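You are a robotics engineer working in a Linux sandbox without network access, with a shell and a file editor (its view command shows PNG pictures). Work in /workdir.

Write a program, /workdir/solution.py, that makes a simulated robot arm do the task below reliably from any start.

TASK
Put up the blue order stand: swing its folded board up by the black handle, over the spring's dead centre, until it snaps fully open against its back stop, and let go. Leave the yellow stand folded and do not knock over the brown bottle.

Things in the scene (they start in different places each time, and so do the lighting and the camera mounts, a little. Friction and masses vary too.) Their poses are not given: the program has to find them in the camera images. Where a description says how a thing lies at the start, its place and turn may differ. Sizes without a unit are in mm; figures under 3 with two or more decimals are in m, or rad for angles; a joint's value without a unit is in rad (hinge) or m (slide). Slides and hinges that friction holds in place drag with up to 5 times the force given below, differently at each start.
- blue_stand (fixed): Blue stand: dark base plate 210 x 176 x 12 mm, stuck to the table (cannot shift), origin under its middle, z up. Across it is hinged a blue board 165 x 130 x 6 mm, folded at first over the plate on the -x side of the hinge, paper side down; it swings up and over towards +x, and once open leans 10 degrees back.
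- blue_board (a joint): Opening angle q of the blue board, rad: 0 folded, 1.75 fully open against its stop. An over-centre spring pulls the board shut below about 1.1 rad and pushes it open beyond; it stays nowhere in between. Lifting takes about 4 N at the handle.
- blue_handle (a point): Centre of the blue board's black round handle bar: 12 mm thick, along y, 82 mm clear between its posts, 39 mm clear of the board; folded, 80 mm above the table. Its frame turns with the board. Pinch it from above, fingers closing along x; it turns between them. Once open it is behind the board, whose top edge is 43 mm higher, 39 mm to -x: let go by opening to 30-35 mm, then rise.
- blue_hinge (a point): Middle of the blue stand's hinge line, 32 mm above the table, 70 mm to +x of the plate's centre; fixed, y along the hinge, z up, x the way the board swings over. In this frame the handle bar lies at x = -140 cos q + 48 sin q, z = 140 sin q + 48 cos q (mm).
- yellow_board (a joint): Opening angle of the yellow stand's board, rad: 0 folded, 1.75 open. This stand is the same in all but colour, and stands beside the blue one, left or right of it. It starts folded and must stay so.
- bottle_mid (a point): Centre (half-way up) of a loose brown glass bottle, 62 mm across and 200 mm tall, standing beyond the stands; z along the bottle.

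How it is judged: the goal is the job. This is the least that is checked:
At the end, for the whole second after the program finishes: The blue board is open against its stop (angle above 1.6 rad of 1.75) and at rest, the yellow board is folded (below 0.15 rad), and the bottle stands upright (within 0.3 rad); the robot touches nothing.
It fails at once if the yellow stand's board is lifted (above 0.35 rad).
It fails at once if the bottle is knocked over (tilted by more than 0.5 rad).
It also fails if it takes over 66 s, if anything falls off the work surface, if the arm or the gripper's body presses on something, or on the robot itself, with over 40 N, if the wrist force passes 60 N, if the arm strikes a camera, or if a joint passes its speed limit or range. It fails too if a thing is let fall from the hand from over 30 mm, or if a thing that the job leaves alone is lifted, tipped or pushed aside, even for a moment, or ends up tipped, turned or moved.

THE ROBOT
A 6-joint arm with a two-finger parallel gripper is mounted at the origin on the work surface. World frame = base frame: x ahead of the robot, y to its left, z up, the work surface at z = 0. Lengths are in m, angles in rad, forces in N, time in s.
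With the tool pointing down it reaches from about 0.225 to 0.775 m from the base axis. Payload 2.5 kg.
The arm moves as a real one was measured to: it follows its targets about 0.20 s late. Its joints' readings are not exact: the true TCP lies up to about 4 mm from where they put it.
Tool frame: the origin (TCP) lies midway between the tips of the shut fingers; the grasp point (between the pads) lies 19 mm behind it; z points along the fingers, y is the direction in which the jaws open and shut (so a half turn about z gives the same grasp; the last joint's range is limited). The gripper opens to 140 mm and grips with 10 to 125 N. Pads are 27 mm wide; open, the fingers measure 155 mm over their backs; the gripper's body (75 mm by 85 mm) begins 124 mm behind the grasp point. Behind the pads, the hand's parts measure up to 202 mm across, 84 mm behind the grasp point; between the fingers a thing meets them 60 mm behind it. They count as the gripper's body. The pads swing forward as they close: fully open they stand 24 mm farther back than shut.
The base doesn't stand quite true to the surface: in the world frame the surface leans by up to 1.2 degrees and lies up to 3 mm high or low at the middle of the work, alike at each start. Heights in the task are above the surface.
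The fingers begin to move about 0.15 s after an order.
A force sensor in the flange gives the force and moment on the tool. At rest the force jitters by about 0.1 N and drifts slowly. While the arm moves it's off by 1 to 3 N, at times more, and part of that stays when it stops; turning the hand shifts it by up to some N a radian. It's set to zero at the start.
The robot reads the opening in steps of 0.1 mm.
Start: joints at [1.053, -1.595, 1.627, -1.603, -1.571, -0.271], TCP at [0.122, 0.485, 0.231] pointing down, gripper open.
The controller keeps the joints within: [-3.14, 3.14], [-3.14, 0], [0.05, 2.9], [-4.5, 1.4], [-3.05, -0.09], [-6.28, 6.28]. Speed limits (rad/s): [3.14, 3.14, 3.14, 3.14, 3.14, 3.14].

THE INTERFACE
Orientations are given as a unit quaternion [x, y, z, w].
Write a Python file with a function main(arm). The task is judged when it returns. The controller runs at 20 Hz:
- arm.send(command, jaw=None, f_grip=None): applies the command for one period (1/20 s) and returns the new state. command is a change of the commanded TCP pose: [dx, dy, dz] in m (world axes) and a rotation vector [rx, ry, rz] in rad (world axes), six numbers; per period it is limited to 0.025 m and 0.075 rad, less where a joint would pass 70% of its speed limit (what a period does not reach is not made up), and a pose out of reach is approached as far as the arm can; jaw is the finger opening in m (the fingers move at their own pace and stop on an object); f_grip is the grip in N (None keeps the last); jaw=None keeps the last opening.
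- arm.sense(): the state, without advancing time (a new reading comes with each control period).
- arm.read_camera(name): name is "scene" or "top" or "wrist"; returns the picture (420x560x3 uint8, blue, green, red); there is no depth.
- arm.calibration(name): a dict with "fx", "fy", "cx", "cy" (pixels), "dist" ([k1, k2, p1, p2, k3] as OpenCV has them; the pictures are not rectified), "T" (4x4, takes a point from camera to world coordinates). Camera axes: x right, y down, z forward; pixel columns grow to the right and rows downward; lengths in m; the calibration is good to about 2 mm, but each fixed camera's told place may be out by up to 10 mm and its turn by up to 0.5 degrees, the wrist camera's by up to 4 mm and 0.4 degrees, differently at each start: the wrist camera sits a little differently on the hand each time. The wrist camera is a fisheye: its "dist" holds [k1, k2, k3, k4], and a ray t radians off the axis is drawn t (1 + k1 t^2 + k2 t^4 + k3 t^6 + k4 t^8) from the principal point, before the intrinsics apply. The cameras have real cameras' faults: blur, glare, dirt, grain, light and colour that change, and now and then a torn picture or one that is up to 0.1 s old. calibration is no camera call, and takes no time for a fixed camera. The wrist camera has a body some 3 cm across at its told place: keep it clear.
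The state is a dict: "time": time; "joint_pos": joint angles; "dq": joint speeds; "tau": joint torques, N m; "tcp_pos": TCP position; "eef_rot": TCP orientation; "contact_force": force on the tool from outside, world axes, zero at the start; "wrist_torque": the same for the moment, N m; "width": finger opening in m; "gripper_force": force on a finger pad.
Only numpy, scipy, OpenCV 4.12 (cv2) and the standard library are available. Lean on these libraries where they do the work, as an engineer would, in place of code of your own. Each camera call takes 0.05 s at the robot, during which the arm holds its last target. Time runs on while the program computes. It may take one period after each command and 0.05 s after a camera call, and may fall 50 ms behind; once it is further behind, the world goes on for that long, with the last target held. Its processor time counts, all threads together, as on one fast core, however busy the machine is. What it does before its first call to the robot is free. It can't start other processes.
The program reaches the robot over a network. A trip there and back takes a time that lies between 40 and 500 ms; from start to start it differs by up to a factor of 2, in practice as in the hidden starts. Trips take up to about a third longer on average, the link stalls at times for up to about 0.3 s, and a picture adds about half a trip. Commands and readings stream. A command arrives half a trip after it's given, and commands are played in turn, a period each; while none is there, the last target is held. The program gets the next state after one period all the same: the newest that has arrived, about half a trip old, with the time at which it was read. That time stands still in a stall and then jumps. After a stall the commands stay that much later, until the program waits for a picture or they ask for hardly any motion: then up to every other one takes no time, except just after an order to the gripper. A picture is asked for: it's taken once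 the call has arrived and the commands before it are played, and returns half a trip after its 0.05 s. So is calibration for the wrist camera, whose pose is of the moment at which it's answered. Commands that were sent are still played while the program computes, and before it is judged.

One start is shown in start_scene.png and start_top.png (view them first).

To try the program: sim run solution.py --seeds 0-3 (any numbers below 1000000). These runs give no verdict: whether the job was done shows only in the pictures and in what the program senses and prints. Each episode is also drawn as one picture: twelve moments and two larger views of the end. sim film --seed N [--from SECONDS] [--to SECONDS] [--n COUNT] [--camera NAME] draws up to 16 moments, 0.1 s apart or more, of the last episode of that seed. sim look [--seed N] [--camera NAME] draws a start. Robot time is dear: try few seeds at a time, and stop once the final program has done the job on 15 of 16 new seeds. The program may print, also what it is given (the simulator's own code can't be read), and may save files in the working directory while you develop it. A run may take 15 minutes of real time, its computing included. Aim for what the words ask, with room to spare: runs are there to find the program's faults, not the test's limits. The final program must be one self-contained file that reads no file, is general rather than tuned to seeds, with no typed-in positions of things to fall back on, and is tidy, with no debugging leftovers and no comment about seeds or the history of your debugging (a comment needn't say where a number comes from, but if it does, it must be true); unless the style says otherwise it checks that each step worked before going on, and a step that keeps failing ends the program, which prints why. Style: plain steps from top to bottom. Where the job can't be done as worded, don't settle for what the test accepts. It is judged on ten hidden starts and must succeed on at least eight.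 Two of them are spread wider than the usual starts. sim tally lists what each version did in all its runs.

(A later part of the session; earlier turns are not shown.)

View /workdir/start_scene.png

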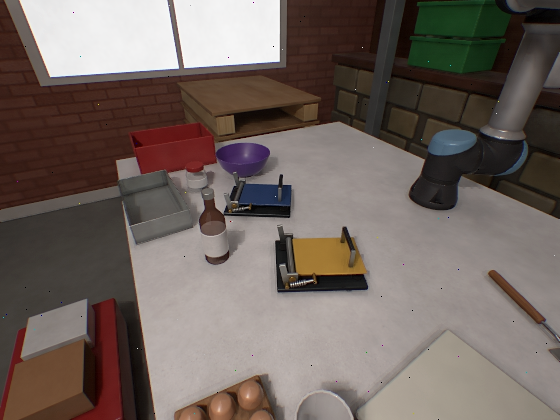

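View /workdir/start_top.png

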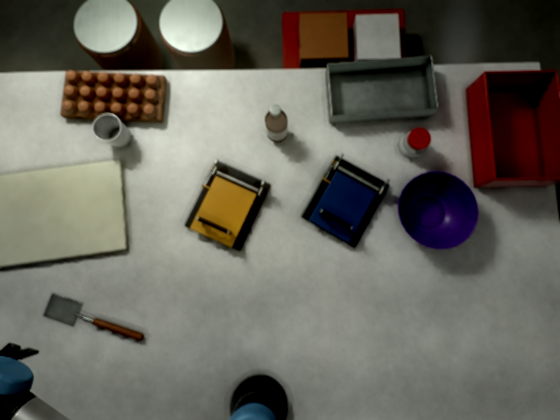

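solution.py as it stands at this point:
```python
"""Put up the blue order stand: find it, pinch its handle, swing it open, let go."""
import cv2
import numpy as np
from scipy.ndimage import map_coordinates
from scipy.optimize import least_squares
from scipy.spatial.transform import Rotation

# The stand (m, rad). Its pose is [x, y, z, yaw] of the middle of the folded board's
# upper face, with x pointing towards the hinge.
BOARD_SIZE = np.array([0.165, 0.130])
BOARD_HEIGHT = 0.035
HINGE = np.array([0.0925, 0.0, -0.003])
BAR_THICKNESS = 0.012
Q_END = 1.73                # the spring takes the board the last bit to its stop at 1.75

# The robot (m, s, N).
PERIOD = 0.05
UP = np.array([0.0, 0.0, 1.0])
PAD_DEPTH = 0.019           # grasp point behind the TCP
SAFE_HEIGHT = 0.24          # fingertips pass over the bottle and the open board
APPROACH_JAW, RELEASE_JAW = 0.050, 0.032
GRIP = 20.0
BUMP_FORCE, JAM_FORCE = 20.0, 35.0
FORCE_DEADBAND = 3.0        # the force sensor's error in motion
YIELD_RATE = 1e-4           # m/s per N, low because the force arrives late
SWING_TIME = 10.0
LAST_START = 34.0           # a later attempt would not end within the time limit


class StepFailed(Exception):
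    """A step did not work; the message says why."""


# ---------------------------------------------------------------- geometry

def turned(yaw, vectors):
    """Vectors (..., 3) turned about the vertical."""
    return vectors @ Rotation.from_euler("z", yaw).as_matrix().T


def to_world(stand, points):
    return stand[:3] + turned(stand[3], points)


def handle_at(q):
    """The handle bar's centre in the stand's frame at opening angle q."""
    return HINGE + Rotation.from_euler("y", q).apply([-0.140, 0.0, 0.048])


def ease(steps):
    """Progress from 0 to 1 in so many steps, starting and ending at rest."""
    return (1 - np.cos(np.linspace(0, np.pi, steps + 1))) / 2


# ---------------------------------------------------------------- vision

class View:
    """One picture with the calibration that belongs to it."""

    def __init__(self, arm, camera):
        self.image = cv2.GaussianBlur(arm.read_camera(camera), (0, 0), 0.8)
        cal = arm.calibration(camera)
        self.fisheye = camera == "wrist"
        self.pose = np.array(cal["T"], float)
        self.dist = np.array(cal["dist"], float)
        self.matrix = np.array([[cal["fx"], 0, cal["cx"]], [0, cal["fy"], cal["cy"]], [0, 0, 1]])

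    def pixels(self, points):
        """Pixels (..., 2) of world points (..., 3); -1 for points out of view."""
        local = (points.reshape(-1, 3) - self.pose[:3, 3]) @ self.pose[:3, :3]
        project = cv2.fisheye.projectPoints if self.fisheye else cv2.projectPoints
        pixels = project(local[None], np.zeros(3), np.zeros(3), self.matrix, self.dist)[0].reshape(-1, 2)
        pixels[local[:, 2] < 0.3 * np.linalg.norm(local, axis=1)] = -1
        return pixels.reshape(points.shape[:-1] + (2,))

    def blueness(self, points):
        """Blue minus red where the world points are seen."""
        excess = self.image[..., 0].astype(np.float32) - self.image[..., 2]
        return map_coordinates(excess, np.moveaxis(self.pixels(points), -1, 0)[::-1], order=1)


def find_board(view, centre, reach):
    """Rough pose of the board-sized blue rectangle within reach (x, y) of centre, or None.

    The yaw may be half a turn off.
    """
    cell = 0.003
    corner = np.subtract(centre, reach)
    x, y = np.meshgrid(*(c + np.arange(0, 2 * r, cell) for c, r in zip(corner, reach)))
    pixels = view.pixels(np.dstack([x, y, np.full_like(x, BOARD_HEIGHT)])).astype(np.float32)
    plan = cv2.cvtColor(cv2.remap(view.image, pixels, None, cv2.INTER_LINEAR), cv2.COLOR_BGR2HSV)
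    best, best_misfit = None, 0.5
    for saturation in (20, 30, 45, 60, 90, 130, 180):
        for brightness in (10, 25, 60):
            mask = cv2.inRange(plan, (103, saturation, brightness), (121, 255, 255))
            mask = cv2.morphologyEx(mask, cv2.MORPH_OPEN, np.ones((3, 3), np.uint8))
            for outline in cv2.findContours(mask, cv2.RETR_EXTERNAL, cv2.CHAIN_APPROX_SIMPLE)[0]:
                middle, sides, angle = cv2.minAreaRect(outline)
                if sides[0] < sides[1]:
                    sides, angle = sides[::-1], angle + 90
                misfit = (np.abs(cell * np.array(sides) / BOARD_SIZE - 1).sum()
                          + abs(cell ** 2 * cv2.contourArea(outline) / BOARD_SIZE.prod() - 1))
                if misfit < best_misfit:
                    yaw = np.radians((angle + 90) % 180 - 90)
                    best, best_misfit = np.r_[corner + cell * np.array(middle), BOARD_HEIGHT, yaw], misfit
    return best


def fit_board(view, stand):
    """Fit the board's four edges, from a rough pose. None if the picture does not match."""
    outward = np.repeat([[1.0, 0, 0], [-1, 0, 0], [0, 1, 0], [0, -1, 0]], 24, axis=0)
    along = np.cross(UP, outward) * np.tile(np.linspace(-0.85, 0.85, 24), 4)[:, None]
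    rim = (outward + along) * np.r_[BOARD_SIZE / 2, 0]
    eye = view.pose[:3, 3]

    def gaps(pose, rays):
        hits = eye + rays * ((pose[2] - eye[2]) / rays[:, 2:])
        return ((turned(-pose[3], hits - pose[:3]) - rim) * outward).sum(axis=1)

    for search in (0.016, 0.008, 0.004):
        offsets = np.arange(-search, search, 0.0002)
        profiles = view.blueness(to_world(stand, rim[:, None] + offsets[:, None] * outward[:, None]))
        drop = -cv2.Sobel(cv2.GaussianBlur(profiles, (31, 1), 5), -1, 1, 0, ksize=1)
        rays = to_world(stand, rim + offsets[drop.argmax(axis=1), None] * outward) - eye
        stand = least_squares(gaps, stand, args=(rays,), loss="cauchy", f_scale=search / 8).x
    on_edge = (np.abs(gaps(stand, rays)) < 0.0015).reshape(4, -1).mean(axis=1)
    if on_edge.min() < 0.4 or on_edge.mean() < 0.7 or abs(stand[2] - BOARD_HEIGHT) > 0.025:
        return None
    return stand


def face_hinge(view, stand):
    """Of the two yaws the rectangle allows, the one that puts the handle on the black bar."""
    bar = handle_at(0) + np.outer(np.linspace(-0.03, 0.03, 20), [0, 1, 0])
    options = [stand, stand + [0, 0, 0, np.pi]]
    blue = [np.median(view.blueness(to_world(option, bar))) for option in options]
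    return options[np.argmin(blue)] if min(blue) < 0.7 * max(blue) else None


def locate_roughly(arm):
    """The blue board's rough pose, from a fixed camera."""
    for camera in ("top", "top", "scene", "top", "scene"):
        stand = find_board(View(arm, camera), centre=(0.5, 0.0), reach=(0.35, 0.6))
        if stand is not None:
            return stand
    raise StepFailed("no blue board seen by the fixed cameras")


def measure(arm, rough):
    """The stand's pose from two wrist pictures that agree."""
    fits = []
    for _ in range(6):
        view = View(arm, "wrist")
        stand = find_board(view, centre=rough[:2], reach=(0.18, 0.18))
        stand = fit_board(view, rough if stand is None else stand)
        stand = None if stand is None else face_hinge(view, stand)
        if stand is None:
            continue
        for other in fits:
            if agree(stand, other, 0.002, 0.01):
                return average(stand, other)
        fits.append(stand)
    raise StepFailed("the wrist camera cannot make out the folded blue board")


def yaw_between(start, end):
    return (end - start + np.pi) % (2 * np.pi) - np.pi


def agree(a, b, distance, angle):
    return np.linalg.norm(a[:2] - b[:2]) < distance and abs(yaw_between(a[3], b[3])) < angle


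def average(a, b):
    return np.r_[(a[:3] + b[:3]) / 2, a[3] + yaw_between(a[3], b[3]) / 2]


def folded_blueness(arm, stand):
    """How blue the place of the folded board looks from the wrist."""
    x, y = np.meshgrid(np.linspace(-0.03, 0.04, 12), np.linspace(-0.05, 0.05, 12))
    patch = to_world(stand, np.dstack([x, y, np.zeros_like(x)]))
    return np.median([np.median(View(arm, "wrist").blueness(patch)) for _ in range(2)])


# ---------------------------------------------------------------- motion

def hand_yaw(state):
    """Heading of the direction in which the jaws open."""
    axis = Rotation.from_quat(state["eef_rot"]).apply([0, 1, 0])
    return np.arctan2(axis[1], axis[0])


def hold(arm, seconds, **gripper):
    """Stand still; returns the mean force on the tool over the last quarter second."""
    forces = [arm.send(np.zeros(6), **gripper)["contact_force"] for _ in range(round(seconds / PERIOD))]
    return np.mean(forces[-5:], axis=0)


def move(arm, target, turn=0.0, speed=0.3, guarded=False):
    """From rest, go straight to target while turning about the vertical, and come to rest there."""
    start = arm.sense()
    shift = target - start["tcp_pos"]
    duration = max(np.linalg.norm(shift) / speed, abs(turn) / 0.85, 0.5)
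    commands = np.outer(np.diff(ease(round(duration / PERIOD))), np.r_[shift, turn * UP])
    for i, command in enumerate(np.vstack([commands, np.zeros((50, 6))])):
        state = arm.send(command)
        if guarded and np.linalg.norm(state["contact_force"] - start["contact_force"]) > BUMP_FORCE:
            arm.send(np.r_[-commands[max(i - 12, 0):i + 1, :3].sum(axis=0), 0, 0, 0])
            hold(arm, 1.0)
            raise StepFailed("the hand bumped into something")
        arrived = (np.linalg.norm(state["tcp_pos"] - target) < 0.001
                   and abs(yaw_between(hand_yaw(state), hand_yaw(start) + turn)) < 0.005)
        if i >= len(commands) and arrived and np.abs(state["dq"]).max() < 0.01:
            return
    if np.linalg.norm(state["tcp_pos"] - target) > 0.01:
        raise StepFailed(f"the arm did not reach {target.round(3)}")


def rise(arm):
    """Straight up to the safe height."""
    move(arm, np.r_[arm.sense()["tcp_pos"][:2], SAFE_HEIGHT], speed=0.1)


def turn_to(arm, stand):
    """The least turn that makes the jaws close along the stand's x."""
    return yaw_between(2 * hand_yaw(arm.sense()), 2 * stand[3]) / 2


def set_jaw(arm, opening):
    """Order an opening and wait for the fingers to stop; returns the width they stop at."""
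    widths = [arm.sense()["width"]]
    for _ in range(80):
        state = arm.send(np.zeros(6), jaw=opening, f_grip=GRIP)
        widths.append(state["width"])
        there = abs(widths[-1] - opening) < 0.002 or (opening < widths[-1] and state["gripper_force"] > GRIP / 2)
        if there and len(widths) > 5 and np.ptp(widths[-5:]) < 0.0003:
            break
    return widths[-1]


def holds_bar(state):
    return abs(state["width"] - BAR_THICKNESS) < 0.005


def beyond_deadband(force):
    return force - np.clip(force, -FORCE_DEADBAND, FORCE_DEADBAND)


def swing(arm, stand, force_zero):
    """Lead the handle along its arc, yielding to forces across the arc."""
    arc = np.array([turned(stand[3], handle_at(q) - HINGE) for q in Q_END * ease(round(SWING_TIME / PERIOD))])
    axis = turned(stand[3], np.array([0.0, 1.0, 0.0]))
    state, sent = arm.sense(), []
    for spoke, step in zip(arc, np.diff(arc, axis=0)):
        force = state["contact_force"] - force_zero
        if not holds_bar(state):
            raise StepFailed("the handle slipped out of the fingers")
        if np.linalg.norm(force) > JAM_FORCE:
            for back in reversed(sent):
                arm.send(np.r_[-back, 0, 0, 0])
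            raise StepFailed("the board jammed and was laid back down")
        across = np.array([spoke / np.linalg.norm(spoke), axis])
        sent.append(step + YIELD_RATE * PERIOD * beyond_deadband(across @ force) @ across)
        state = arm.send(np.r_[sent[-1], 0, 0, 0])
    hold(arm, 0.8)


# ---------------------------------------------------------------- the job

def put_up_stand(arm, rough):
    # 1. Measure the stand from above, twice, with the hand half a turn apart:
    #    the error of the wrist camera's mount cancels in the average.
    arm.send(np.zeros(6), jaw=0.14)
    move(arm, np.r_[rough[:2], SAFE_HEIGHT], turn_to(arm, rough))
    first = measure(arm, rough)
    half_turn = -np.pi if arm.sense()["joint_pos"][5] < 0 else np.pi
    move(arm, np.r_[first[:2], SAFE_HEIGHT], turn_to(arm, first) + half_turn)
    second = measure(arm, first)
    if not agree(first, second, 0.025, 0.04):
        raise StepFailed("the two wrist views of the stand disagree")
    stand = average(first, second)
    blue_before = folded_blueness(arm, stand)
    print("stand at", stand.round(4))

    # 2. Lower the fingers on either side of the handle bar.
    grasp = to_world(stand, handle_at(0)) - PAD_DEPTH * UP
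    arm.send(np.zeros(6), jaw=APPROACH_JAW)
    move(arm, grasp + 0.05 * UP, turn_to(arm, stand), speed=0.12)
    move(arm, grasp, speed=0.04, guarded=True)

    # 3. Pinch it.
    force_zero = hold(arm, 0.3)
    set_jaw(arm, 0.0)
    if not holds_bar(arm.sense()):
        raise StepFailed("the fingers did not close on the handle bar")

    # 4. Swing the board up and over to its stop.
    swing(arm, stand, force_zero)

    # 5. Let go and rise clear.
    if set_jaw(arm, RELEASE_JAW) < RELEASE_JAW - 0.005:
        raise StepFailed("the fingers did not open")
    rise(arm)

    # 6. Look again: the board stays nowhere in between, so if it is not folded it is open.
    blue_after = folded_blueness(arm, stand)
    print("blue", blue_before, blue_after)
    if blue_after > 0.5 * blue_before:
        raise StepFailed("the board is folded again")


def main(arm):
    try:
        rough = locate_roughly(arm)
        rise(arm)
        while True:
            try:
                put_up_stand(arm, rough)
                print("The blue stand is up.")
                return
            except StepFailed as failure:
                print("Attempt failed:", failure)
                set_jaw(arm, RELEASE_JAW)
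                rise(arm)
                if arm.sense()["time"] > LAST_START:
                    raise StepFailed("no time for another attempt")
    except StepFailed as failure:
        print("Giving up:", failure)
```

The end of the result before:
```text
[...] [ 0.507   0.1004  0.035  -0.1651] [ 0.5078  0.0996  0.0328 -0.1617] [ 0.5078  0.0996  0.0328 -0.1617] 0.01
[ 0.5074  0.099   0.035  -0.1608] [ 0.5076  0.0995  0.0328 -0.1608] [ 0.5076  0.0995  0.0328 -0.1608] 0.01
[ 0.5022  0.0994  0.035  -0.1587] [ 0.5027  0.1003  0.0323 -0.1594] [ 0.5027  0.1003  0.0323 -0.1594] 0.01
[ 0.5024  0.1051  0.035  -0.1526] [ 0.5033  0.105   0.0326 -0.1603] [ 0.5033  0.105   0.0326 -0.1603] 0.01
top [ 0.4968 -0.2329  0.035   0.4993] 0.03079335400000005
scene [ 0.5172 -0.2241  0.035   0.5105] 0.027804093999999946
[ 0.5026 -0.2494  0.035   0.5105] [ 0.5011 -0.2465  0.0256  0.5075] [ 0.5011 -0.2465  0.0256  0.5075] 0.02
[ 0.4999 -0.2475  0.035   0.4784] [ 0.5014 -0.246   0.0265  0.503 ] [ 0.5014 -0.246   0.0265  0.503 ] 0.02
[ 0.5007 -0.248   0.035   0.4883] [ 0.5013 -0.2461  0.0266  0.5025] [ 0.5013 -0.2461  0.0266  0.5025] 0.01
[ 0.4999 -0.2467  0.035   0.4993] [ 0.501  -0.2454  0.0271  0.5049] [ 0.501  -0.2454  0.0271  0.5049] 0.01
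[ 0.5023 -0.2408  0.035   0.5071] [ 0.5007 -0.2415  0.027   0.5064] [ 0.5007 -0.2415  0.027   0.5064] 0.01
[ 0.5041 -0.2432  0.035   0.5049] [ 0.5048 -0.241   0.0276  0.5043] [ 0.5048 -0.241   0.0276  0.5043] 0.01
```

```bash
cd /workdir; cat > dev/go.sh <<'E'
cd /workdir; cat solution.py dev/tail.py > dev/logged.py; sim run dev/logged.py --seeds $1
E
cat > dev/show.py <<'E'
import sys,pickle,numpy as np
from scipy.spatial.transform import Rotation as R
np.set_printoptions(suppress=True,precision=1,linewidth=200)
L,I=pickle.load(open(sys.argv[1],'rb'))
i0=[i for i,l in enumerate(L) if l[1].get('jaw')==0.0][0]
s0=L[i0-1][2];r=R.from_quat(s0['eef_rot']).as_matrix();ex=r[:,1]*np.sign(r[0,1]);B=np.array([ex,np.cross([0,0,1],ex),[0,0,1]])
cmd=np.zeros(3)
for i in range(i0,len(L)):
    c,k,s=L[i];cmd+=c[:3]
    if (i-i0)%6==0:print('%.2f'%s['time'],B@cmd*1e3,B@(s['tcp_pos']-s0['tcp_pos'])*1e3,'F',B@(s['contact_force']-s0['contact_force']),'w %.1f g %.1f'%(s['width']*1e3,s['gripper_force']),k.get('jaw'))
E
bash dev/go.sh 1; python3 dev/show.py logs/000*
```

```text
seed 1: ran (31.25 s, 0.07 s of it while the program computed)
  peaks (forces smoothed over 0.04 s; joint_speed as a share of its limit): {'wrist_N': 26.79, 'joint_speed': 0.58}
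  printed:
    stand at [ 0.5027 -0.2439  0.0266  0.5061]
    blue 55.620316 7.989794
    The blue stand is up.
    /workdir/logs/000_540.pkl
seed 1 drawn, picture: /workdir/pics/film_5_1.png
1 run
15.32 [0. 0. 0.] [ 0.  0. -0.] F [ 0.4 -0.1 -0.3] w 50.0 g 0.0 0.0
15.62 [0. 0. 0.] [ 0.  0. -0.] F [ 0.2 -0.4 -0.2] w 44.1 g 0.0 0.0
15.92 [0. 0. 0.] [ 0.2 -0.   0.1] F [1.8 0.5 0.8] w 10.9 g 22.4 0.0
16.22 [ 0.1 -0.   0.4] [0.2 0.  0.1] F [1.5 0.  0.8] w 10.9 g 22.4 None
16.51 [ 0.6 -0.   1.8] [0.3 0.1 0.2] F [ 1.8 -1.7 -4.1] w 10.9 g 22.0 None
16.81 [ 1.5 -0.   4.3] [0.6 0.1 1.2] F [ 1.5 -1.9 -5.3] w 10.9 g 21.8 None
17.11 [ 2.9 -0.   7.7] [1.3 0.1 3.4] F [ 1.5 -2.5 -6. ] w 10.9 g 21.8 None
17.42 [ 4.8 -0.  12.1] [2.6 0.1 6.7] F [ 1.3 -3.  -7.2] w 10.9 g 21.7 None
17.72 [ 7.3 -0.  17.4] [ 4.2  0.  10.9] F [ 0.6 -2.4 -7. ] w 10.9 g 21.7 None
18.01 [10.4 -0.  23.4] [ 6.4 -0.  15.8] F [-1.4 -2.7 -6.1] w 10.9 g 21.6 None
18.31 [14.3 -0.  30. ] [ 9.2 -0.1 21.7] F [-2.9 -3.7 -5.2] w 10.9 g 21.6 None
18.62 [19.  -0.  37.1] [12.8 -0.2 28.5] F [-4.3 -2.6 -3.8] w 10.9 g 21.6 None
18.91 [24.6 -0.  44.6] [16.9 -0.3 35.3] F [-7.2 -3.  -1.9] w 10.9 g 21.6 None
19.21 [31.  -0.  52.2] [22.  -0.4 42.8] F [-10.4  -1.4   1. ] w 10.9 g 21.8 None
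19.52 [38.3 -0.  59.9] [28.1 -0.5 50.8] F [-13.   -0.6   4.4] w 10.9 g 21.9 None
19.82 [46.4 -0.  67.4] [35.  -0.6 58.7] F [-15.2   0.3   7.8] w 10.9 g 22.1 None
20.12 [55.3 -0.  74.6] [42.9 -0.8 66.5] F [-16.1   2.3  11.9] w 10.9 g 22.3 None
20.42 [65.  -0.  81.3] [51.6 -0.9 74.1] F [-16.8   2.8  15.1] w 10.9 g 22.5 None
20.72 [75.3 -0.  87.4] [61.2 -1.  81.2] F [-17.7   3.2  19.5] w 10.9 g 22.6 None
21.01 [86.2 -0.  92.7] [71.7 -1.  87.2] F [-10.6   0.4  13.4] w 10.9 g 22.1 None
21.32 [97.5 -0.  96.7] [83.2 -1.  92.4] F [-6.6 -3.5  6.4] w 10.9 g 21.6 None
21.62 [109.   -0.1  99.6] [94.6 -0.9 96.4] F [-4.8 -4.6  3.1] w 10.9 g 21.5 None
21.92 [120.6  -0.1 101.6] [106.3  -0.9  99.5] F [-4.1 -4.4  2.9] w 10.9 g 21.6 None
22.22 [131.9  -0.2 102.5] [117.8  -0.9 101.5] F [-2.1 -5.5  0.4] w 10.9 g 21.5 None
22.52 [142.8  -0.2 102.6] [129.3  -0.9 102.7] F [-2.3 -4.5  2.4] w 10.9 g 21.7 None
22.82 [153.1  -0.3 101.9] [140.3  -0.9 102.8] F [-1.6 -5.   0.3] w 10.9 g 21.8 None
23.12 [162.8  -0.3 100.6] [150.8  -0.8 102.2] F [-1.7 -4.1  0.5] w 10.9 g 22.0 None
23.41 [171.7  -0.3  98.9] [160.4  -0.8 101.1] F [-0.6 -3.7  0.5] w 10.9 g 22.0 None
23.72 [179.7  -0.3  96.8] [169.7  -0.8  99.3] F [-1.1 -3.7 -0.7] w 10.9 g 22.1 None
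24.02 [186.7  -0.3  94.6] [177.8  -0.7  97.2] F [-0.9 -2.8 -1.9] w 10.9 g 22.1 None
24.32 [192.8  -0.3  92.3] [185.1  -0.7  95. ] F [-1.1 -3.1  0.2] w 10.9 g 22.4 None
24.61 [197.8  -0.3  90.2] [191.3  -0.6  92.9] F [ 0.7 -2.4  0.3] w 10.9 g 22.3 None
24.92 [201.9  -0.3  88.4] [196.7  -0.6  90.6] F [ 0.3 -1.9 -0.4] w 10.9 g 22.4 None
25.22 [204.9  -0.3  86.9] [201.   -0.6  88.7] F [ 0.4 -1.2  0.1] w 10.9 g 22.4 None
25.52 [206.9  -0.3  85.9] [204.2  -0.5  87.2] F [ 0.4 -1.4 -0.3] w 10.9 g 22.5 None
25.81 [207.9  -0.3  85.3] [206.4  -0.5  86.1] F [ 0.8 -1.2  0.1] w 10.9 g 22.5 None
26.12 [208.   -0.3  85.3] [207.6  -0.5  85.5] F [ 0.4 -2.  -0.3] w 10.9 g 22.5 None
26.41 [208.   -0.3  85.3] [208.   -0.5  85.3] F [ 0.6 -1.6 -0.3] w 10.9 g 22.5 None
26.72 [208.   -0.3  85.3] [208.   -0.5  85.3] F [ 0.7 -1.5 -0.6] w 10.9 g 22.5 None
27.01 [208.   -0.3  85.3] [208.   -0.5  85.3] F [ 0.5 -1.5 -0.2] w 10.9 g 22.5 0.032
27.32 [208.   -0.3  85.3] [208.   -0.3  85.2] F [ 0.2 -1.  -0.9] w 31.9 g 0.0 0.032
27.62 [208.   -0.3  95.1] [208.   -0.3  85.2] F [ 0.3 -1.  -0.9] w 31.9 g 0.0 None
27.92 [208.   -0.3 136.5] [208.   -0.3  92.6] F [-0.1 -0.  -1.6] w 31.9 g 0.0 None
28.22 [208.   -0.3 177.9] [208.2  -0.5 128. ] F [ 1.   0.1 -0.8] w 31.9 g 0.0 None
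28.51 [208.   -0.3 187.7] [208.3  -0.6 169.1] F [ 1.1 -0.5  0.3] w 31.9 g 0.0 None
28.81 [208.   -0.3 187.7] [208.1  -0.4 186.2] F [ 0.7 -1.1 -0.5] w 31.9 g 0.0 None
```

View /workdir/pics/film_5_1.png

```bash
cd /workdir; python3 -c "
import cv2,numpy as np,pickle,glob
L,I=pickle.load(open(glob.glob('logs/000*')[0],'rb'))
cv2.imwrite('m.png',cv2.convertScaleAbs(np.hstack([I[i][1] for i in (1,3,-1)]),alpha=2))"
```

View /workdir/m.png

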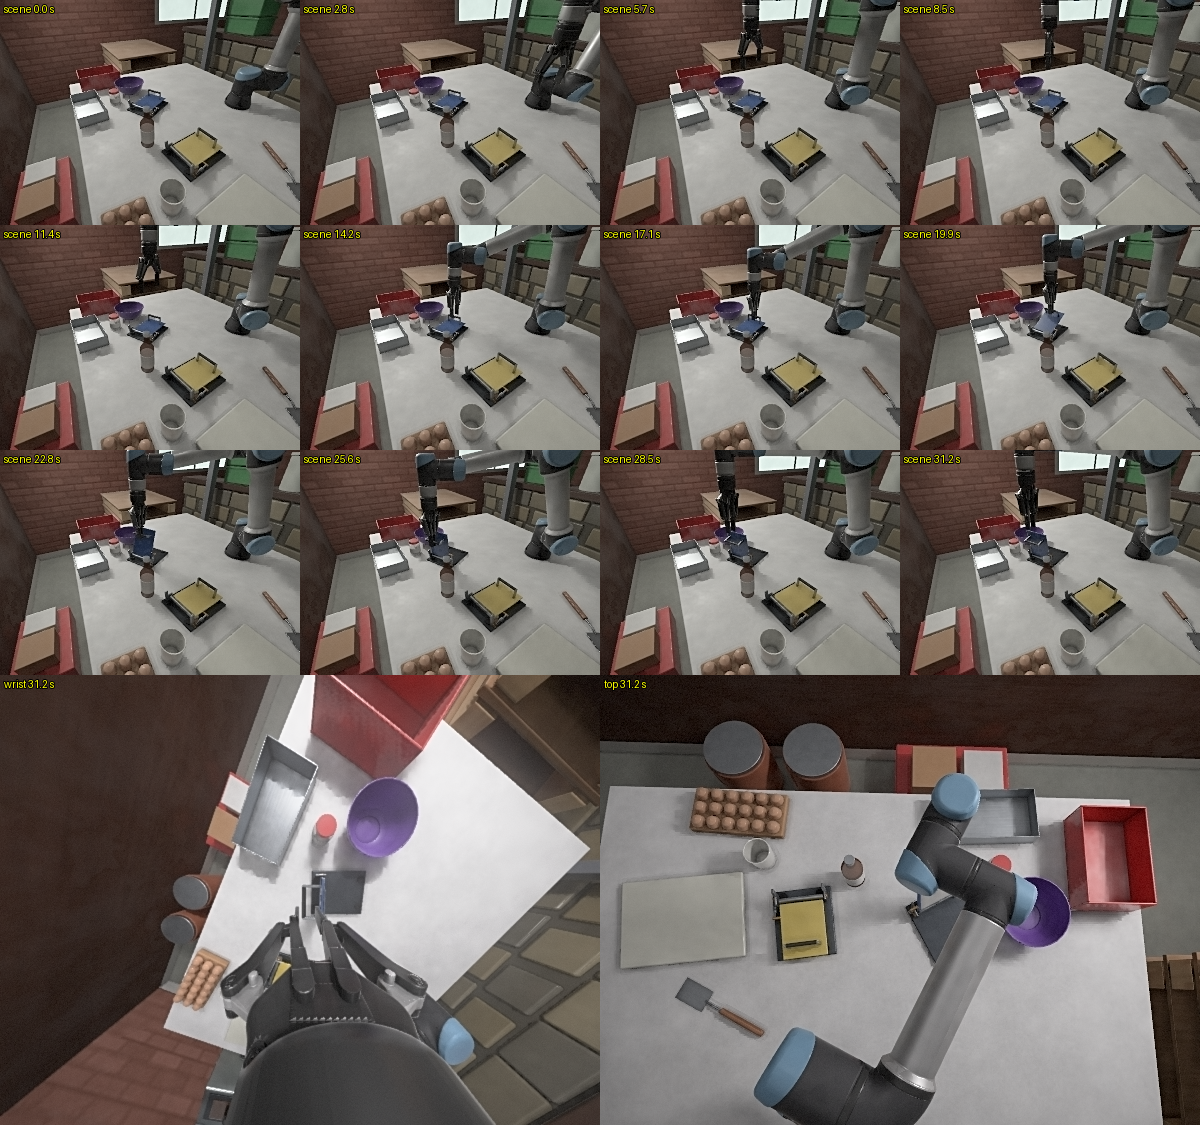

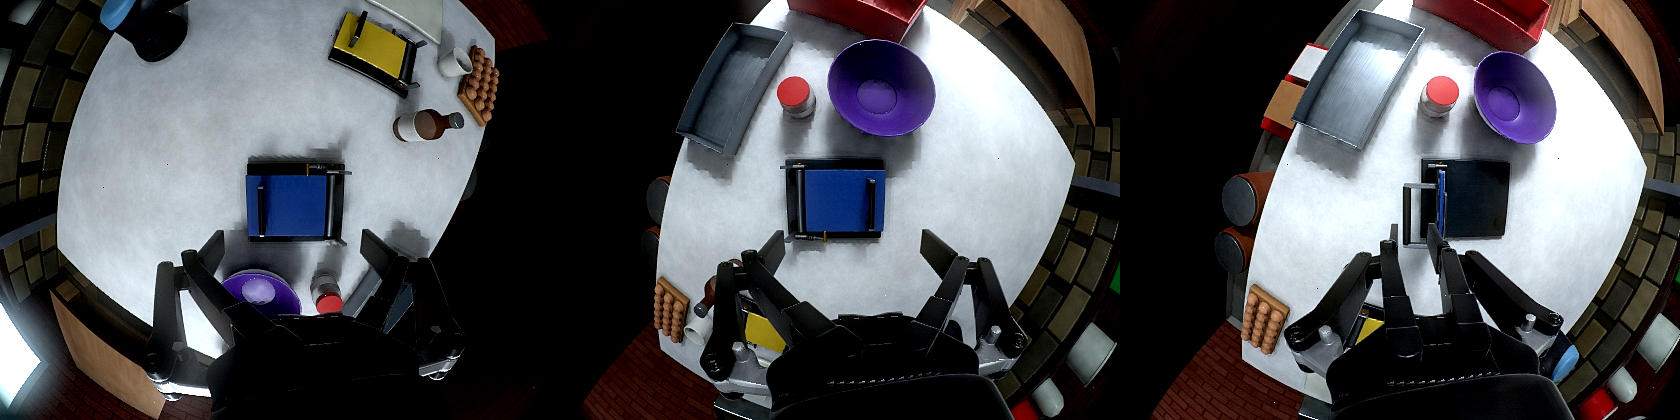

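```bash
cd /workdir; python3 - <<'E'
s=open('solution.py').read()
s=s.replace('''Q_END = 1.73                # the spring takes the board the last bit to its stop at 1.75
''','''Q_NEAR_STOP = 1.71          # the back stop is at 1.75
''')
s=s.replace('''GRIP = 20.0
BUMP_FORCE, JAM_FORCE = 20.0, 35.0
''','''GRIP = 15.0
STOP_FORCE, BUMP_FORCE, JAM_FORCE = 4.0, 15.0, 35.0
''')
s=s.replace('''SWING_TIME = 10.0
LAST_START = 34.0           # a later attempt would not end within the time limit
''','''SWING_RATE = 0.18           # rad/s
SWING_TIMEOUT = 25.0
LAST_START = 36.0           # a later attempt would not end within the time limit
''')
s=s.replace('''def ease(steps):
    """Progress from 0 to 1 in so many steps, starting and ending at rest."""
    return (1 - np.cos(np.linspace(0, np.pi, steps + 1))) / 2
''','''def arc_axes(stand, q):
    """Rows: the world directions along the handle's arc, out from the hinge, and along the bar."""
    spoke = handle_at(q) - HINGE
    spoke /= np.linalg.norm(spoke)
    return turned(stand[3], np.array([np.cross([0, 1, 0], spoke), spoke, [0, 1, 0]]))


def yaw_between(start, end):
    return (end - start + np.pi) % (2 * np.pi) - np.pi


def agree(a, b, distance, angle):
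    return np.linalg.norm(a[:2] - b[:2]) < distance and abs(yaw_between(a[3], b[3])) < angle


def average(a, b):
    return np.r_[(a[:3] + b[:3]) / 2, a[3] + yaw_between(a[3], b[3]) / 2]
''')
a=s.rindex('def yaw_between');b=s.index('def folded_blueness');s=s[:a]+s[b:]
s=s.replace('''    commands = np.outer(np.diff(ease(round(duration / PERIOD))), np.r_[shift, turn * UP])
''','''    progress = (1 - np.cos(np.linspace(0, np.pi, round(duration / PERIOD) + 1))) / 2
    commands = np.outer(np.diff(progress), np.r_[shift, turn * UP])
''')
s=s[:s.index('def beyond_deadband')]+'''# ---------------------------------------------------------------- the steps

def survey(arm, rough):
    """Measure the stand from above with the hand in two headings half a turn apart.

    The error of the wrist camera's mount cancels in the average.
    """
    move(arm, np.r_[rough[:2], SAFE_HEIGHT], turn_to(arm, rough))
    previous = None
    for _ in range(4):
        try:
            stand = rough = measure(arm, rough)
        except StepFailed as failure:
            print("Looking again:", failure)
            stand = None
        if stand is not None and previous is not None and agree(stand, previous, 0.025, 0.04):
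            return average(stand, previous)
        previous = stand
        half_turn = -np.pi if arm.sense()["joint_pos"][5] < 0 else np.pi
        move(arm, np.r_[rough[:2], SAFE_HEIGHT], turn_to(arm, rough) + half_turn)
    raise StepFailed("no two wrist views of the blue stand agree")


def pinch_handle(arm, stand):
    """Lower the fingers around the bar and close them; returns the force reading without load."""
    grasp = to_world(stand, handle_at(0)) - PAD_DEPTH * UP
    arm.send(np.zeros(6), jaw=APPROACH_JAW)
    move(arm, np.r_[grasp[:2], SAFE_HEIGHT], turn_to(arm, stand), speed=0.2)
    move(arm, grasp + 0.035 * UP, speed=0.15)
    move(arm, grasp, speed=0.025, guarded=True)
    force_zero = hold(arm, 0.3)
    set_jaw(arm, 0.0)
    if not holds_bar(arm.sense()):
        raise StepFailed("the fingers did not close on the handle bar")
    return force_zero


def swing(arm, stand, force_zero):
    """Lead the handle along its arc until the board is nearly open.

    The bar rolls on the pads as it turns, so the hand yields to forces across the arc,
    and slows down while they are high.
    """
    state, q, rate, path = arm.sense(), 0.0, 0.0, []
    while q < Q_NEAR_STOP:
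        force = state["contact_force"] - force_zero
        if not holds_bar(state):
            raise StepFailed("the handle slipped out of the fingers")
        if np.linalg.norm(force) > JAM_FORCE or len(path) * PERIOD > SWING_TIMEOUT:
            for step in reversed(path):
                arm.send(np.r_[-step, 0, 0, 0])
            raise StepFailed("the board jammed and was laid back down")
        across = arc_axes(stand, q)[1:]
        strain = across @ force
        strain -= np.clip(strain, -FORCE_DEADBAND, FORCE_DEADBAND)
        wanted = SWING_RATE * np.interp(np.linalg.norm(strain), [2, 15], [1, 0.1])
        rate += 0.15 * (min(wanted, 0.04 + 1.5 * (Q_NEAR_STOP - q)) - rate)
        step = turned(stand[3], handle_at(q + rate * PERIOD) - handle_at(q))
        path.append(step + YIELD_RATE * PERIOD * strain @ across)
        state = arm.send(np.r_[path[-1], 0, 0, 0])
        q += rate * PERIOD


def feel_stop(arm, stand, force_zero):
    """Creep on along the arc until the back stop is felt."""
    onward = arc_axes(stand, Q_NEAR_STOP)[0]
    speed, farthest = 0.002, 0.016
    resting = min(-(hold(arm, 0.8) - force_zero) @ onward, STOP_FORCE)
    for _ in range(round(farthest / speed / PERIOD)):
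        state = arm.send(np.r_[speed * PERIOD * onward, 0, 0, 0])
        if -(state["contact_force"] - force_zero) @ onward > resting + STOP_FORCE:
            return
    raise StepFailed("the back stop was not felt")


def let_go(arm):
    """Open just enough to clear the bar without touching the board, and rise."""
    if set_jaw(arm, RELEASE_JAW) < RELEASE_JAW - 0.005:
        raise StepFailed("the fingers did not open")
    rise(arm)


def put_up_stand(arm):
    # 1. Find the blue stand, roughly from a fixed camera and then exactly from the wrist.
    rough = locate_roughly(arm)
    stand = survey(arm, rough)
    blue_when_folded = folded_blueness(arm, stand)

    while arm.sense()["time"] < LAST_START:
        try:
            # 2. Pinch the handle.
            force_zero = pinch_handle(arm, stand)
            # 3. Swing the board over the dead centre and up to its stop.
            swing(arm, stand, force_zero)
            feel_stop(arm, stand, force_zero)
        except StepFailed as failure:
            print("Step failed:", failure)

        # 4. Let go.
        let_go(arm)

        # 5. Look: the board stays nowhere in between, so if it is not folded it is open.
        if folded_blueness(arm, stand) < 0.5 * blue_when_folded:
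            return
        print("The board is still folded.")
    raise StepFailed("no time left for another attempt")


def main(arm):
    try:
        put_up_stand(arm)
        print("The blue stand is up.")
    except StepFailed as failure:
        print("Giving up:", failure)
'''
open('solution.py','w').write(s)
E
cat >> dev/tail.py <<'E'
def _wrap(name):
    f=globals()[name]
    def g(arm,*a):
        r=f(arm,*a); print(name,'t=%.1f'%arm.sense()['time'],None if r is None else np.round(r,4)); return r
    globals()[name]=g
for _n in ('locate_roughly','measure','folded_blueness','swing','feel_stop'): _wrap(_n)
E
bash dev/go.sh 1; bash dev/go.sh 3;  bash dev/go.sh 8; python3 dev/show.py logs/001*; python3 dev/show.py logs/002*
```

```text
seed 1: ran (38.17 s, 0.07 s of it while the program computed)
  peaks (forces smoothed over 0.04 s; joint_speed as a share of its limit): {'wrist_N': 14.31, 'joint_speed': 0.58}
  printed:
    locate_roughly t=0.3 [ 0.4968 -0.2329  0.035   0.4993]
    measure t=4.5 [ 0.501  -0.2466  0.0259  0.5068]
    measure t=9.6 [ 0.5043 -0.2413  0.0274  0.5053]
    folded_blueness t=10.5 55.6156
    swing t=28.2 None
    feel_stop t=33.6 None
    folded_blueness t=36.8 7.9014
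    The blue stand is up.
    /workdir/logs/001_540.pkl
seed 1 drawn, picture: /workdir/pics/film_6_1.png
1 run
seed 3: ran (38.41 s, 0.07 s of it while the program computed)
  peaks (forces smoothed over 0.04 s; joint_speed as a share of its limit): {'wrist_N': 13.63, 'joint_speed': 0.47}
  printed:
    locate_roughly t=0.3 [ 0.5634 -0.2522  0.035   0.1107]
    measure t=4.7 [ 0.5647 -0.2462  0.0289  0.1148]
    measure t=9.9 [ 0.5656 -0.2473  0.0295  0.1137]
    folded_blueness t=10.8 75.4525
    swing t=28.3 None
    feel_stop t=33.8 None
    folded_blueness t=37.0 6.4483
    The blue stand is up.
    /workdir/logs/002_901.pkl
seed 3 drawn, picture: /workdir/pics/film_7_3.png
1 run
seed 8: ran (40.58 s)
  peaks (forces smoothed over 0.04 s; joint_speed as a share of its limit): {'wrist_N': 17.69, 'joint_speed': 0.53}
  printed:
    locate_roughly t=0.3 [0.45   0.177  0.035  0.3805]
    measure t=4.1 [0.4479 0.1809 0.0349 0.3814]
    measure t=10.0 [0.4476 0.1818 0.0366 0.3823]
    folded_blueness t=11.5 55.6796
    swing t=29.9 None
    feel_stop t=35.2 None
    folded_blueness t=39.1 4.5644
    The blue stand is up.
    /workdir/logs/003_75.pkl
seed 8 drawn, picture: /workdir/pics/film_8_8.png
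1 run
15.38 [0. 0. 0.] [0. 0. 0.] F [-0.2 -0.  -0.1] w 50.0 g 0.0 0.0
15.68 [0. 0. 0.] [ 0. -0.  0.] F [-0.2 -0.   0.1] w 44.1 g 0.0 0.0
15.97 [0. 0. 0.] [0.2 0.  0.1] F [1.3 0.6 0.3] w 11.1 g 17.7 0.0
16.27 [ 0.8 -0.   2.3] [ 0.2 -0.   0.1] F [1.2 0.4 0.1] w 11.1 g 17.7 None
16.57 [ 2.9 -0.   7.8] [0.6 0.1 1.4] F [ 0.8 -1.7 -5.5] w 11.1 g 17.2 None
16.88 [ 5.8 -0.  14.4] [2.4 0.  6.4] F [ 0.5 -2.5 -6.7] w 11.1 g 17.1 None
17.18 [ 9.3 -0.  21.3] [ 5.  -0.  12.8] F [-0.2 -2.1 -5.8] w 11.1 g 17.1 None
17.48 [13.1 -0.  28.2] [ 8.1 -0.1 19.7] F [-2.3 -2.4 -4.4] w 11.1 g 17.1 None
17.77 [17.4 -0.  34.9] [11.7 -0.2 26.6] F [-4.3 -1.7 -3.2] w 11.1 g 17.0 None
18.07 [22.  -0.  41.4] [15.6 -0.3 33.4] F [-6.4 -1.6 -1.2] w 11.1 g 17.1 None
18.38 [26.9 -0.  47.6] [19.9 -0.4 40.1] F [-8.9 -1.5  0.8] w 11.1 g 17.2 None
18.67 [31.6 -0.  53. ] [24.4 -0.5 46.2] F [-10.4  -1.6   2.7] w 11.1 g 17.3 None
18.98 [35.7 -0.  57.6] [29.1 -0.6 52.2] F [-12.1  -0.9   4.8] w 11.1 g 17.4 None
19.27 [39.  -0.  61.2] [33.2 -0.6 56.9] F [-12.5  -0.7   5.5] w 11.1 g 17.4 None
19.57 [42.  -0.  64.3] [36.8 -0.7 60.8] F [-12.5  -0.7   6.1] w 11.1 g 17.4 None
19.87 [44.9 -0.  67.1] [39.9 -0.7 64. ] F [-12.   -1.3   5.6] w 11.1 g 17.3 None
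20.18 [47.9 -0.  69.8] [43.  -0.7 66.9] F [-10.9  -0.6   6.5] w 11.1 g 17.3 None
20.48 [51.3 -0.  72.7] [46.  -0.8 69.7] F [-10.3  -1.6   5.7] w 11.1 g 17.2 None
20.77 [54.9 -0.  75.6] [49.3 -0.8 72.5] F [-10.9  -1.8   7.1] w 11.1 g 17.1 None
21.07 [58.6 -0.  78.3] [53.  -0.8 75.6] F [-10.6  -2.    7.3] w 11.1 g 17.1 None
21.38 [62.3 -0.  80.9] [56.6 -0.9 78.3] F [-10.7  -1.6   7.7] w 11.1 g 17.1 None
21.68 [65.9 -0.  83.3] [60.4 -0.9 81. ] F [-10.   -1.4   8.3] w 11.1 g 17.1 None
21.97 [69.5 -0.  85.5] [64.  -0.9 83.4] F [-9.9 -1.2  8.2] w 11.1 g 17.1 None
22.27 [73.2 -0.  87.7] [67.8 -0.9 85.9] F [-8.6 -2.4  9.1] w 11.1 g 17.0 None
22.57 [77.  -0.  89.8] [71.5 -1.  88.1] F [-8.3 -0.8  9.6] w 11.1 g 17.0 None
22.88 [80.8 -0.  91.7] [75.3 -1.  90.2] F [-7.1 -1.9  7.5] w 11.1 g 16.7 None
23.17 [85.  -0.  93.6] [79.2 -1.  92. ] F [-6.8 -2.8  7.7] w 11.1 g 16.8 None
23.48 [89.8 -0.  95.5] [83.4 -1.  94. ] F [-4.8 -3.   5.9] w 11.1 g 16.6 None
23.77 [95.6 -0.  97.5] [88.1 -0.9 95.7] F [-4.5 -4.2  4.1] w 11.1 g 16.6 None
24.07 [102.4  -0.1  99.4] [93.8 -0.9 97.5] F [-4.  -4.7  2. ] w 11.1 g 16.5 None
24.38 [109.9  -0.1 101. ] [100.6  -0.9  99.4] F [-2.7 -4.3  1.5] w 11.1 g 16.5 None
24.67 [117.6  -0.2 102.3] [107.8  -0.9 100.9] F [-2.1 -4.6  0.8] w 11.1 g 16.5 None
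24.98 [125.5  -0.2 103.1] [115.7  -0.9 102.4] F [-2.4 -4.   1.5] w 11.1 g 16.7 None
25.27 [133.4  -0.2 103.6] [123.4  -0.9 103.3] F [-1.6 -3.9  1.6] w 11.1 g 16.7 None
25.57 [141.4  -0.3 103.6] [131.6  -0.9 103.7] F [-1.3 -3.7  0.6] w 11.1 g 16.7 None
25.87 [149.4  -0.3 103.1] [139.3  -0.9 103.7] F [-1.2 -3.4 -0.8] w 11.1 g 16.8 None
26.18 [157.3  -0.3 102.3] [147.6  -0.9 103.5] F [-0.5 -2.7  0.5] w 11.1 g 16.9 None
26.48 [165.2  -0.3 101. ] [155.6  -0.9 102.6] F [-0.6 -2.9 -0.1] w 11.1 g 16.9 None
26.77 [173.   -0.4  99.3] [163.2  -0.8 101.4] F [-0.9 -3.6  0.2] w 11.1 g 17.0 None
27.07 [180.7  -0.4  97.2] [171.   -0.8  99.7] F [-0.5 -3.2 -0.7] w 11.1 g 17.0 None
27.38 [188.3  -0.4  94.7] [179.   -0.8  97.6] F [-0.7 -1.8 -0.3] w 11.1 g 17.3 None
27.67 [195.7  -0.4  91.7] [186.5  -0.7  95.3] F [ 0.  -2.4  0.1] w 11.1 g 17.2 None
27.97 [201.8  -0.4  89. ] [193.9  -0.6  92.4] F [ 0.3 -1.4 -0.9] w 11.1 g 17.3 None
28.27 [204.6  -0.4  87.6] [200.4  -0.6  89.4] F [-0.2 -2.6 -1.3] w 11.1 g 17.4 None
28.57 [204.6  -0.4  87.6] [204.1  -0.6  87.7] F [-0.3 -2.1 -1.6] w 11.1 g 17.4 None
28.87 [204.6  -0.4  87.6] [204.5  -0.6  87.5] F [ 0.2 -1.9 -1.7] w 11.1 g 17.4 None
29.18 [205.   -0.4  87.4] [204.5  -0.6  87.5] F [-0.1 -1.5 -1.4] w 11.1 g 17.4 None
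29.48 [205.5  -0.4  87.1] [204.8  -0.6  87.4] F [ 0.1 -1.1 -1.4] w 11.1 g 17.4 None
29.77 [206.1  -0.4  86.8] [205.3  -0.6  87.1] F [ 0.1 -1.4 -1.2] w 11.1 g 17.4 None
30.07 [206.6  -0.4  86.6] [205.9  -0.5  86.9] F [ 0.2 -1.5 -0.4] w 11.1 g 17.4 None
30.38 [207.1  -0.4  86.3] [206.4  -0.6  86.6] F [ 0.7 -0.9 -0.3] w 11.1 g 17.4 None
30.68 [207.7  -0.4  86. ] [207.   -0.6  86.4] F [ 1.  -0.7 -0.8] w 11.1 g 17.4 None
30.98 [208.2  -0.4  85.7] [207.5  -0.5  86.1] F [ 1.2 -1.  -0.5] w 11.1 g 17.4 None
31.27 [208.7  -0.4  85.5] [208.1  -0.5  85.8] F [ 0.3 -1.6 -0.3] w 11.1 g 17.4 None
31.57 [209.3  -0.4  85.2] [208.6  -0.5  85.5] F [ 0.2 -1.3 -1.5] w 11.1 g 17.3 None
31.87 [209.8  -0.4  84.9] [209.1  -0.5  85.3] F [-0.1 -0.6 -0.2] w 11.1 g 17.4 None
32.17 [210.4  -0.4  84.7] [209.7  -0.5  85. ] F [ 0.2 -0.6 -0.6] w 11.1 g 17.4 None
32.48 [210.9  -0.4  84.4] [210.2  -0.5  84.7] F [ 0.2 -0.8 -0.1] w 11.1 g 17.4 None
32.77 [211.4  -0.4  84.1] [210.7  -0.5  84.4] F [-0.2 -0.2 -0.3] w 11.1 g 17.4 None
33.08 [212.   -0.4  83.8] [211.3  -0.5  84.2] F [-0.1 -0.6 -0.2] w 11.1 g 17.4 None
33.38 [212.5  -0.4  83.6] [211.8  -0.5  83.9] F [-0.3 -0.9 -0.2] w 11.1 g 17.4 None
33.67 [212.9  -0.4  83.4] [212.1  -0.5  83.8] F [-3.4  0.6  2.4] w 11.1 g 17.7 0.032
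33.98 [212.9  -0.4  83.4] [212.6  -0.5  83.7] F [-0.1 -0.3 -0.8] w 17.0 g 0.0 0.032
34.27 [212.9  -0.4  83.4] [212.9  -0.4  83.4] F [ 0.1 -0.3 -0.4] w 31.9 g 0.0 0.032
34.58 [212.9  -0.4 103. ] [212.9  -0.3  83.5] F [-0.1 -0.2  0.1] w 31.9 g 0.0 None
34.87 [212.9  -0.4 147.1] [212.9  -0.4  97.7] F [ 0.4 -0.  -2. ] w 31.9 g 0.0 None
35.17 [212.9  -0.4 182.5] [213.1  -0.6 138.3] F [-0.  -0.6 -0.7] w 31.9 g 0.0 None
35.48 [212.9  -0.4 187.6] [213.1  -0.6 175.9] F [0.9 0.7 0.8] w 31.9 g 0.0 None
35.77 [212.9  -0.4 187.6] [213.   -0.4 186.8] F [0.2 0.4 0.1] w 31.9 g 0.0 None
15.73 [0. 0. 0.] [-0. -0. -0.] F [ 0.2 -0.  -0.1] w 50.0 g 0.0 0.0
16.03 [0. 0. 0.] [-0. -0. -0.] F [0.1 0.1 0.1] w 46.0 g 0.0 0.0
16.33 [0. 0. 0.] [-0. -0.  0.] F [-0.4  0.4  1.5] w 11.0 g 17.6 0.0
16.63 [ 0.8 -0.   2.3] [-0. -0.  0.] F [-0.5  0.4  1.4] w 11.0 g 17.6 None
16.93 [ 2.9 -0.   7.8] [0.4 0.  1.3] F [-0.3 -0.5 -4.5] w 11.0 g 17.1 None
17.23 [ 5.8 -0.  14.4] [ 2.1 -0.   6.1] F [ 0.3 -1.6 -5.7] w 11.0 g 17.0 None
17.53 [ 9.2 -0.  21.3] [ 4.6 -0.1 12.5] F [-2.2 -2.  -6. ] w 11.0 g 16.9 None
17.83 [13.1 -0.  28.2] [ 7.8 -0.2 19.3] F [-3.6 -1.4 -4.1] w 11.0 g 16.9 None
18.13 [17.4 -0.  34.9] [11.4 -0.2 26.2] F [-5.6 -2.7 -2.3] w 11.0 g 16.9 None
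18.43 [22.  -0.  41.4] [15.3 -0.3 33. ] F [-8.4 -2.2 -0.8] w 11.0 g 17.0 None
18.73 [26.6 -0.  47.4] [19.7 -0.4 39.6] F [-10.8  -1.1   1.5] w 11.0 g 17.1 None
19.03 [30.7 -0.  52.3] [24.2 -0.5 45.9] F [-12.5  -1.5   4.2] w 11.0 g 17.2 None
19.33 [34.  -0.  56.2] [28.4 -0.6 51.2] F [-12.9  -1.2   5.3] w 11.0 g 17.2 None
19.63 [36.8 -0.  59.4] [31.9 -0.6 55.4] F [-12.1  -1.7   4.7] w 11.0 g 17.2 None
19.93 [39.8 -0.  62.5] [35.  -0.6 58.7] F [-11.3  -0.8   5. ] w 11.0 g 17.0 None
20.23 [43.  -0.  65.7] [38.  -0.7 61.9] F [-11.3  -2.    4.3] w 11.0 g 17.0 None
20.54 [46.7 -0.  68.9] [41.3 -0.7 65.2] F [-9.6 -2.3  4.3] w 11.0 g 16.9 None
20.83 [50.7 -0.  72.3] [44.8 -0.8 68.4] F [-10.1  -2.2   4.4] w 11.0 g 16.9 None
21.13 [54.8 -0.  75.5] [48.8 -0.8 71.8] F [-10.5  -2.1   6.1] w 11.0 g 16.9 None
21.43 [58.8 -0.  78.4] [52.9 -0.8 75.1] F [-9.9 -2.2  6.7] w 11.0 g 16.9 None
21.74 [62.7 -0.  81.1] [57.1 -0.9 78.3] F [-9.3 -2.1  7.3] w 11.0 g 16.9 None
22.03 [66.5 -0.  83.6] [60.9 -0.9 81. ] F [-9.3 -2.1  7. ] w 11.0 g 16.8 None
22.33 [70.5 -0.  86. ] [64.8 -0.9 83.6] F [-9.4 -1.6  8.1] w 11.0 g 16.8 None
22.63 [74.4 -0.  88.2] [68.8 -0.9 86. ] F [-8.5 -2.9  8. ] w 11.0 g 16.7 None
22.93 [78.6 -0.  90.4] [72.9 -0.9 88.4] F [-7.5 -3.   8.2] w 11.0 g 16.7 None
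23.23 [83.  -0.  92.4] [77.  -1.  90.6] F [-7.3 -1.9  8.5] w 11.0 g 16.7 None
23.53 [87.8 -0.  94.4] [81.5 -0.9 92.5] F [-5.9 -3.4  4.4] w 11.0 g 16.4 None
23.84 [93.8 -0.  96.6] [86.4 -0.9 94.6] F [-6.6 -2.4  6.8] w 11.0 g 16.5 None
24.13 [100.1  -0.   98.5] [92.  -0.9 96.5] F [-4.5 -3.1  3.3] w 11.0 g 16.3 None
24.43 [107.3  -0.1 100.2] [98.3 -0.9 98.3] F [-4.  -4.1  2. ] w 11.0 g 16.3 None
24.73 [115.   -0.1 101.6] [105.3  -0.9 100.1] F [-3.5 -4.   2.1] w 11.0 g 16.3 None
25.03 [122.8  -0.1 102.6] [113.   -0.8 101.6] F [-2.6 -2.4  2.3] w 11.0 g 16.4 None
25.34 [130.8  -0.1 103.2] [121.   -0.8 102.6] F [-2.6 -3.5  1.1] w 11.0 g 16.4 None
25.63 [138.7  -0.1 103.4] [128.7  -0.8 103.1] F [-1.8 -4.2 -0. ] w 11.0 g 16.4 None
25.94 [146.7  -0.2 103.1] [137.   -0.8 103.6] F [-1.6 -2.9  1.2] w 11.0 g 16.5 None
26.23 [154.7  -0.2 102.4] [144.7  -0.7 103.3] F [-1.6 -2.   0.4] w 11.0 g 16.5 None
26.53 [162.6  -0.2 101.2] [152.6  -0.7 102.5] F [-0.9 -2.5 -0.9] w 11.0 g 16.5 None
26.83 [170.4  -0.2  99.7] [160.6  -0.6 101.5] F [-0.8 -1.8 -0.2] w 11.0 g 16.6 None
27.13 [178.2  -0.2  97.7] [168.5  -0.6 100.1] F [-1.2 -2.5 -0.1] w 11.0 g 16.6 None
27.43 [185.8  -0.2  95.3] [176.3  -0.5  98.1] F [-1.7 -1.7 -1.8] w 11.0 g 16.7 None
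27.73 [193.3  -0.2  92.5] [183.9  -0.5  95.7] F [-0.5 -2.  -1.5] w 11.0 g 16.7 None
28.03 [200.   -0.2  89.6] [191.5  -0.4  93.1] F [-0.5 -0.4 -0.4] w 11.0 g 16.8 None
28.33 [204.7  -0.2  87.3] [198.4  -0.3  90.2] F [-0.1 -0.7 -0.5] w 11.0 g 16.8 None
28.63 [204.7  -0.2  87.3] [203.4  -0.3  87.7] F [-0.1 -0.6 -1.5] w 11.0 g 16.9 None
28.93 [204.7  -0.2  87.3] [204.5  -0.3  87.2] F [-0.1 -0.4 -1.2] w 11.0 g 16.9 None
29.23 [204.9  -0.2  87.2] [204.6  -0.3  87.2] F [-0.1 -0.3 -1. ] w 11.0 g 16.9 None
29.53 [205.4  -0.2  87. ] [204.7  -0.3  87.1] F [-0.1 -0.3 -0.9] w 11.0 g 16.9 None
29.83 [205.9  -0.2  86.7] [205.2  -0.3  86.9] F [ 0.1 -0.  -0.5] w 11.0 g 16.9 None
30.13 [206.5  -0.2  86.4] [205.7  -0.3  86.7] F [ 0.3 -0.5 -0.2] w 11.0 g 16.9 None
30.43 [207.   -0.2  86.1] [206.3  -0.3  86.4] F [ 0.6 -0.7 -0.5] w 11.0 g 16.9 None
30.73 [207.5  -0.2  85.9] [206.8  -0.3  86.2] F [ 0.4 -0.4 -0.2] w 11.0 g 16.9 None
31.03 [208.1  -0.2  85.6] [207.4  -0.2  85.9] F [-0.1  0.1  0.4] w 11.0 g 16.9 None
31.33 [208.6  -0.2  85.3] [207.9  -0.2  85.6] F [ 0.3 -0.4 -0.3] w 11.0 g 16.9 None
31.64 [209.1  -0.2  85.1] [208.4  -0.2  85.3] F [ 0.5 -0.4  0.2] w 11.0 g 17.0 None
31.93 [209.7  -0.2  84.8] [209.   -0.2  85. ] F [ 0.2 -0.7 -0.7] w 11.0 g 16.9 None
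32.23 [210.2  -0.2  84.5] [209.5  -0.2  84.8] F [ 0.4 -0.1 -0.9] w 11.0 g 16.9 None
32.53 [210.7  -0.2  84.2] [210.1  -0.2  84.5] F [-0.7 -0.4 -0.4] w 11.0 g 16.9 None
32.83 [211.3  -0.2  84. ] [210.6  -0.2  84.3] F [-0.3 -0.2 -0.3] w 11.0 g 16.9 None
33.13 [211.8  -0.2  83.7] [211.1  -0.2  84. ] F [0.4 0.4 0.3] w 11.0 g 16.9 None
33.43 [212.3  -0.2  83.4] [211.7  -0.2  83.7] F [ 0.1 -0.2 -0.5] w 11.0 g 16.9 None
33.73 [212.9  -0.2  83.2] [212.1  -0.2  83.5] F [-2.6  0.9  1.2] w 11.0 g 17.0 None
34.03 [213.1  -0.2  83.1] [212.2  -0.2  83.4] F [-6.9  2.   4.4] w 11.0 g 17.3 0.032
34.33 [213.1  -0.2  83.1] [213.   -0.2  83.1] F [ 0.2  0.6 -0.2] w 31.9 g 0.0 0.032
34.63 [213.1  -0.2  88.6] [213.1  -0.2  83.1] F [-0.2  0.5 -0.3] w 31.9 g 0.0 None
34.93 [213.1  -0.2 126.1] [213.   -0.1  86.8] F [ 0.3  0.  -0.7] w 31.9 g 0.0 None
35.23 [213.1  -0.2 170.1] [213.2  -0.3 117.2] F [-0.6 -0.1 -1.4] w 31.9 g 0.0 None
35.53 [213.1  -0.2 185.1] [213.5  -0.4 160.7] F [-0.4  1.3  0.3] w 31.9 g 0.0 None
35.83 [213.1  -0.2 185.1] [213.2  -0.3 182.8] F [ 0.6  0.4 -0. ] w 31.9 g 0.0 None
```

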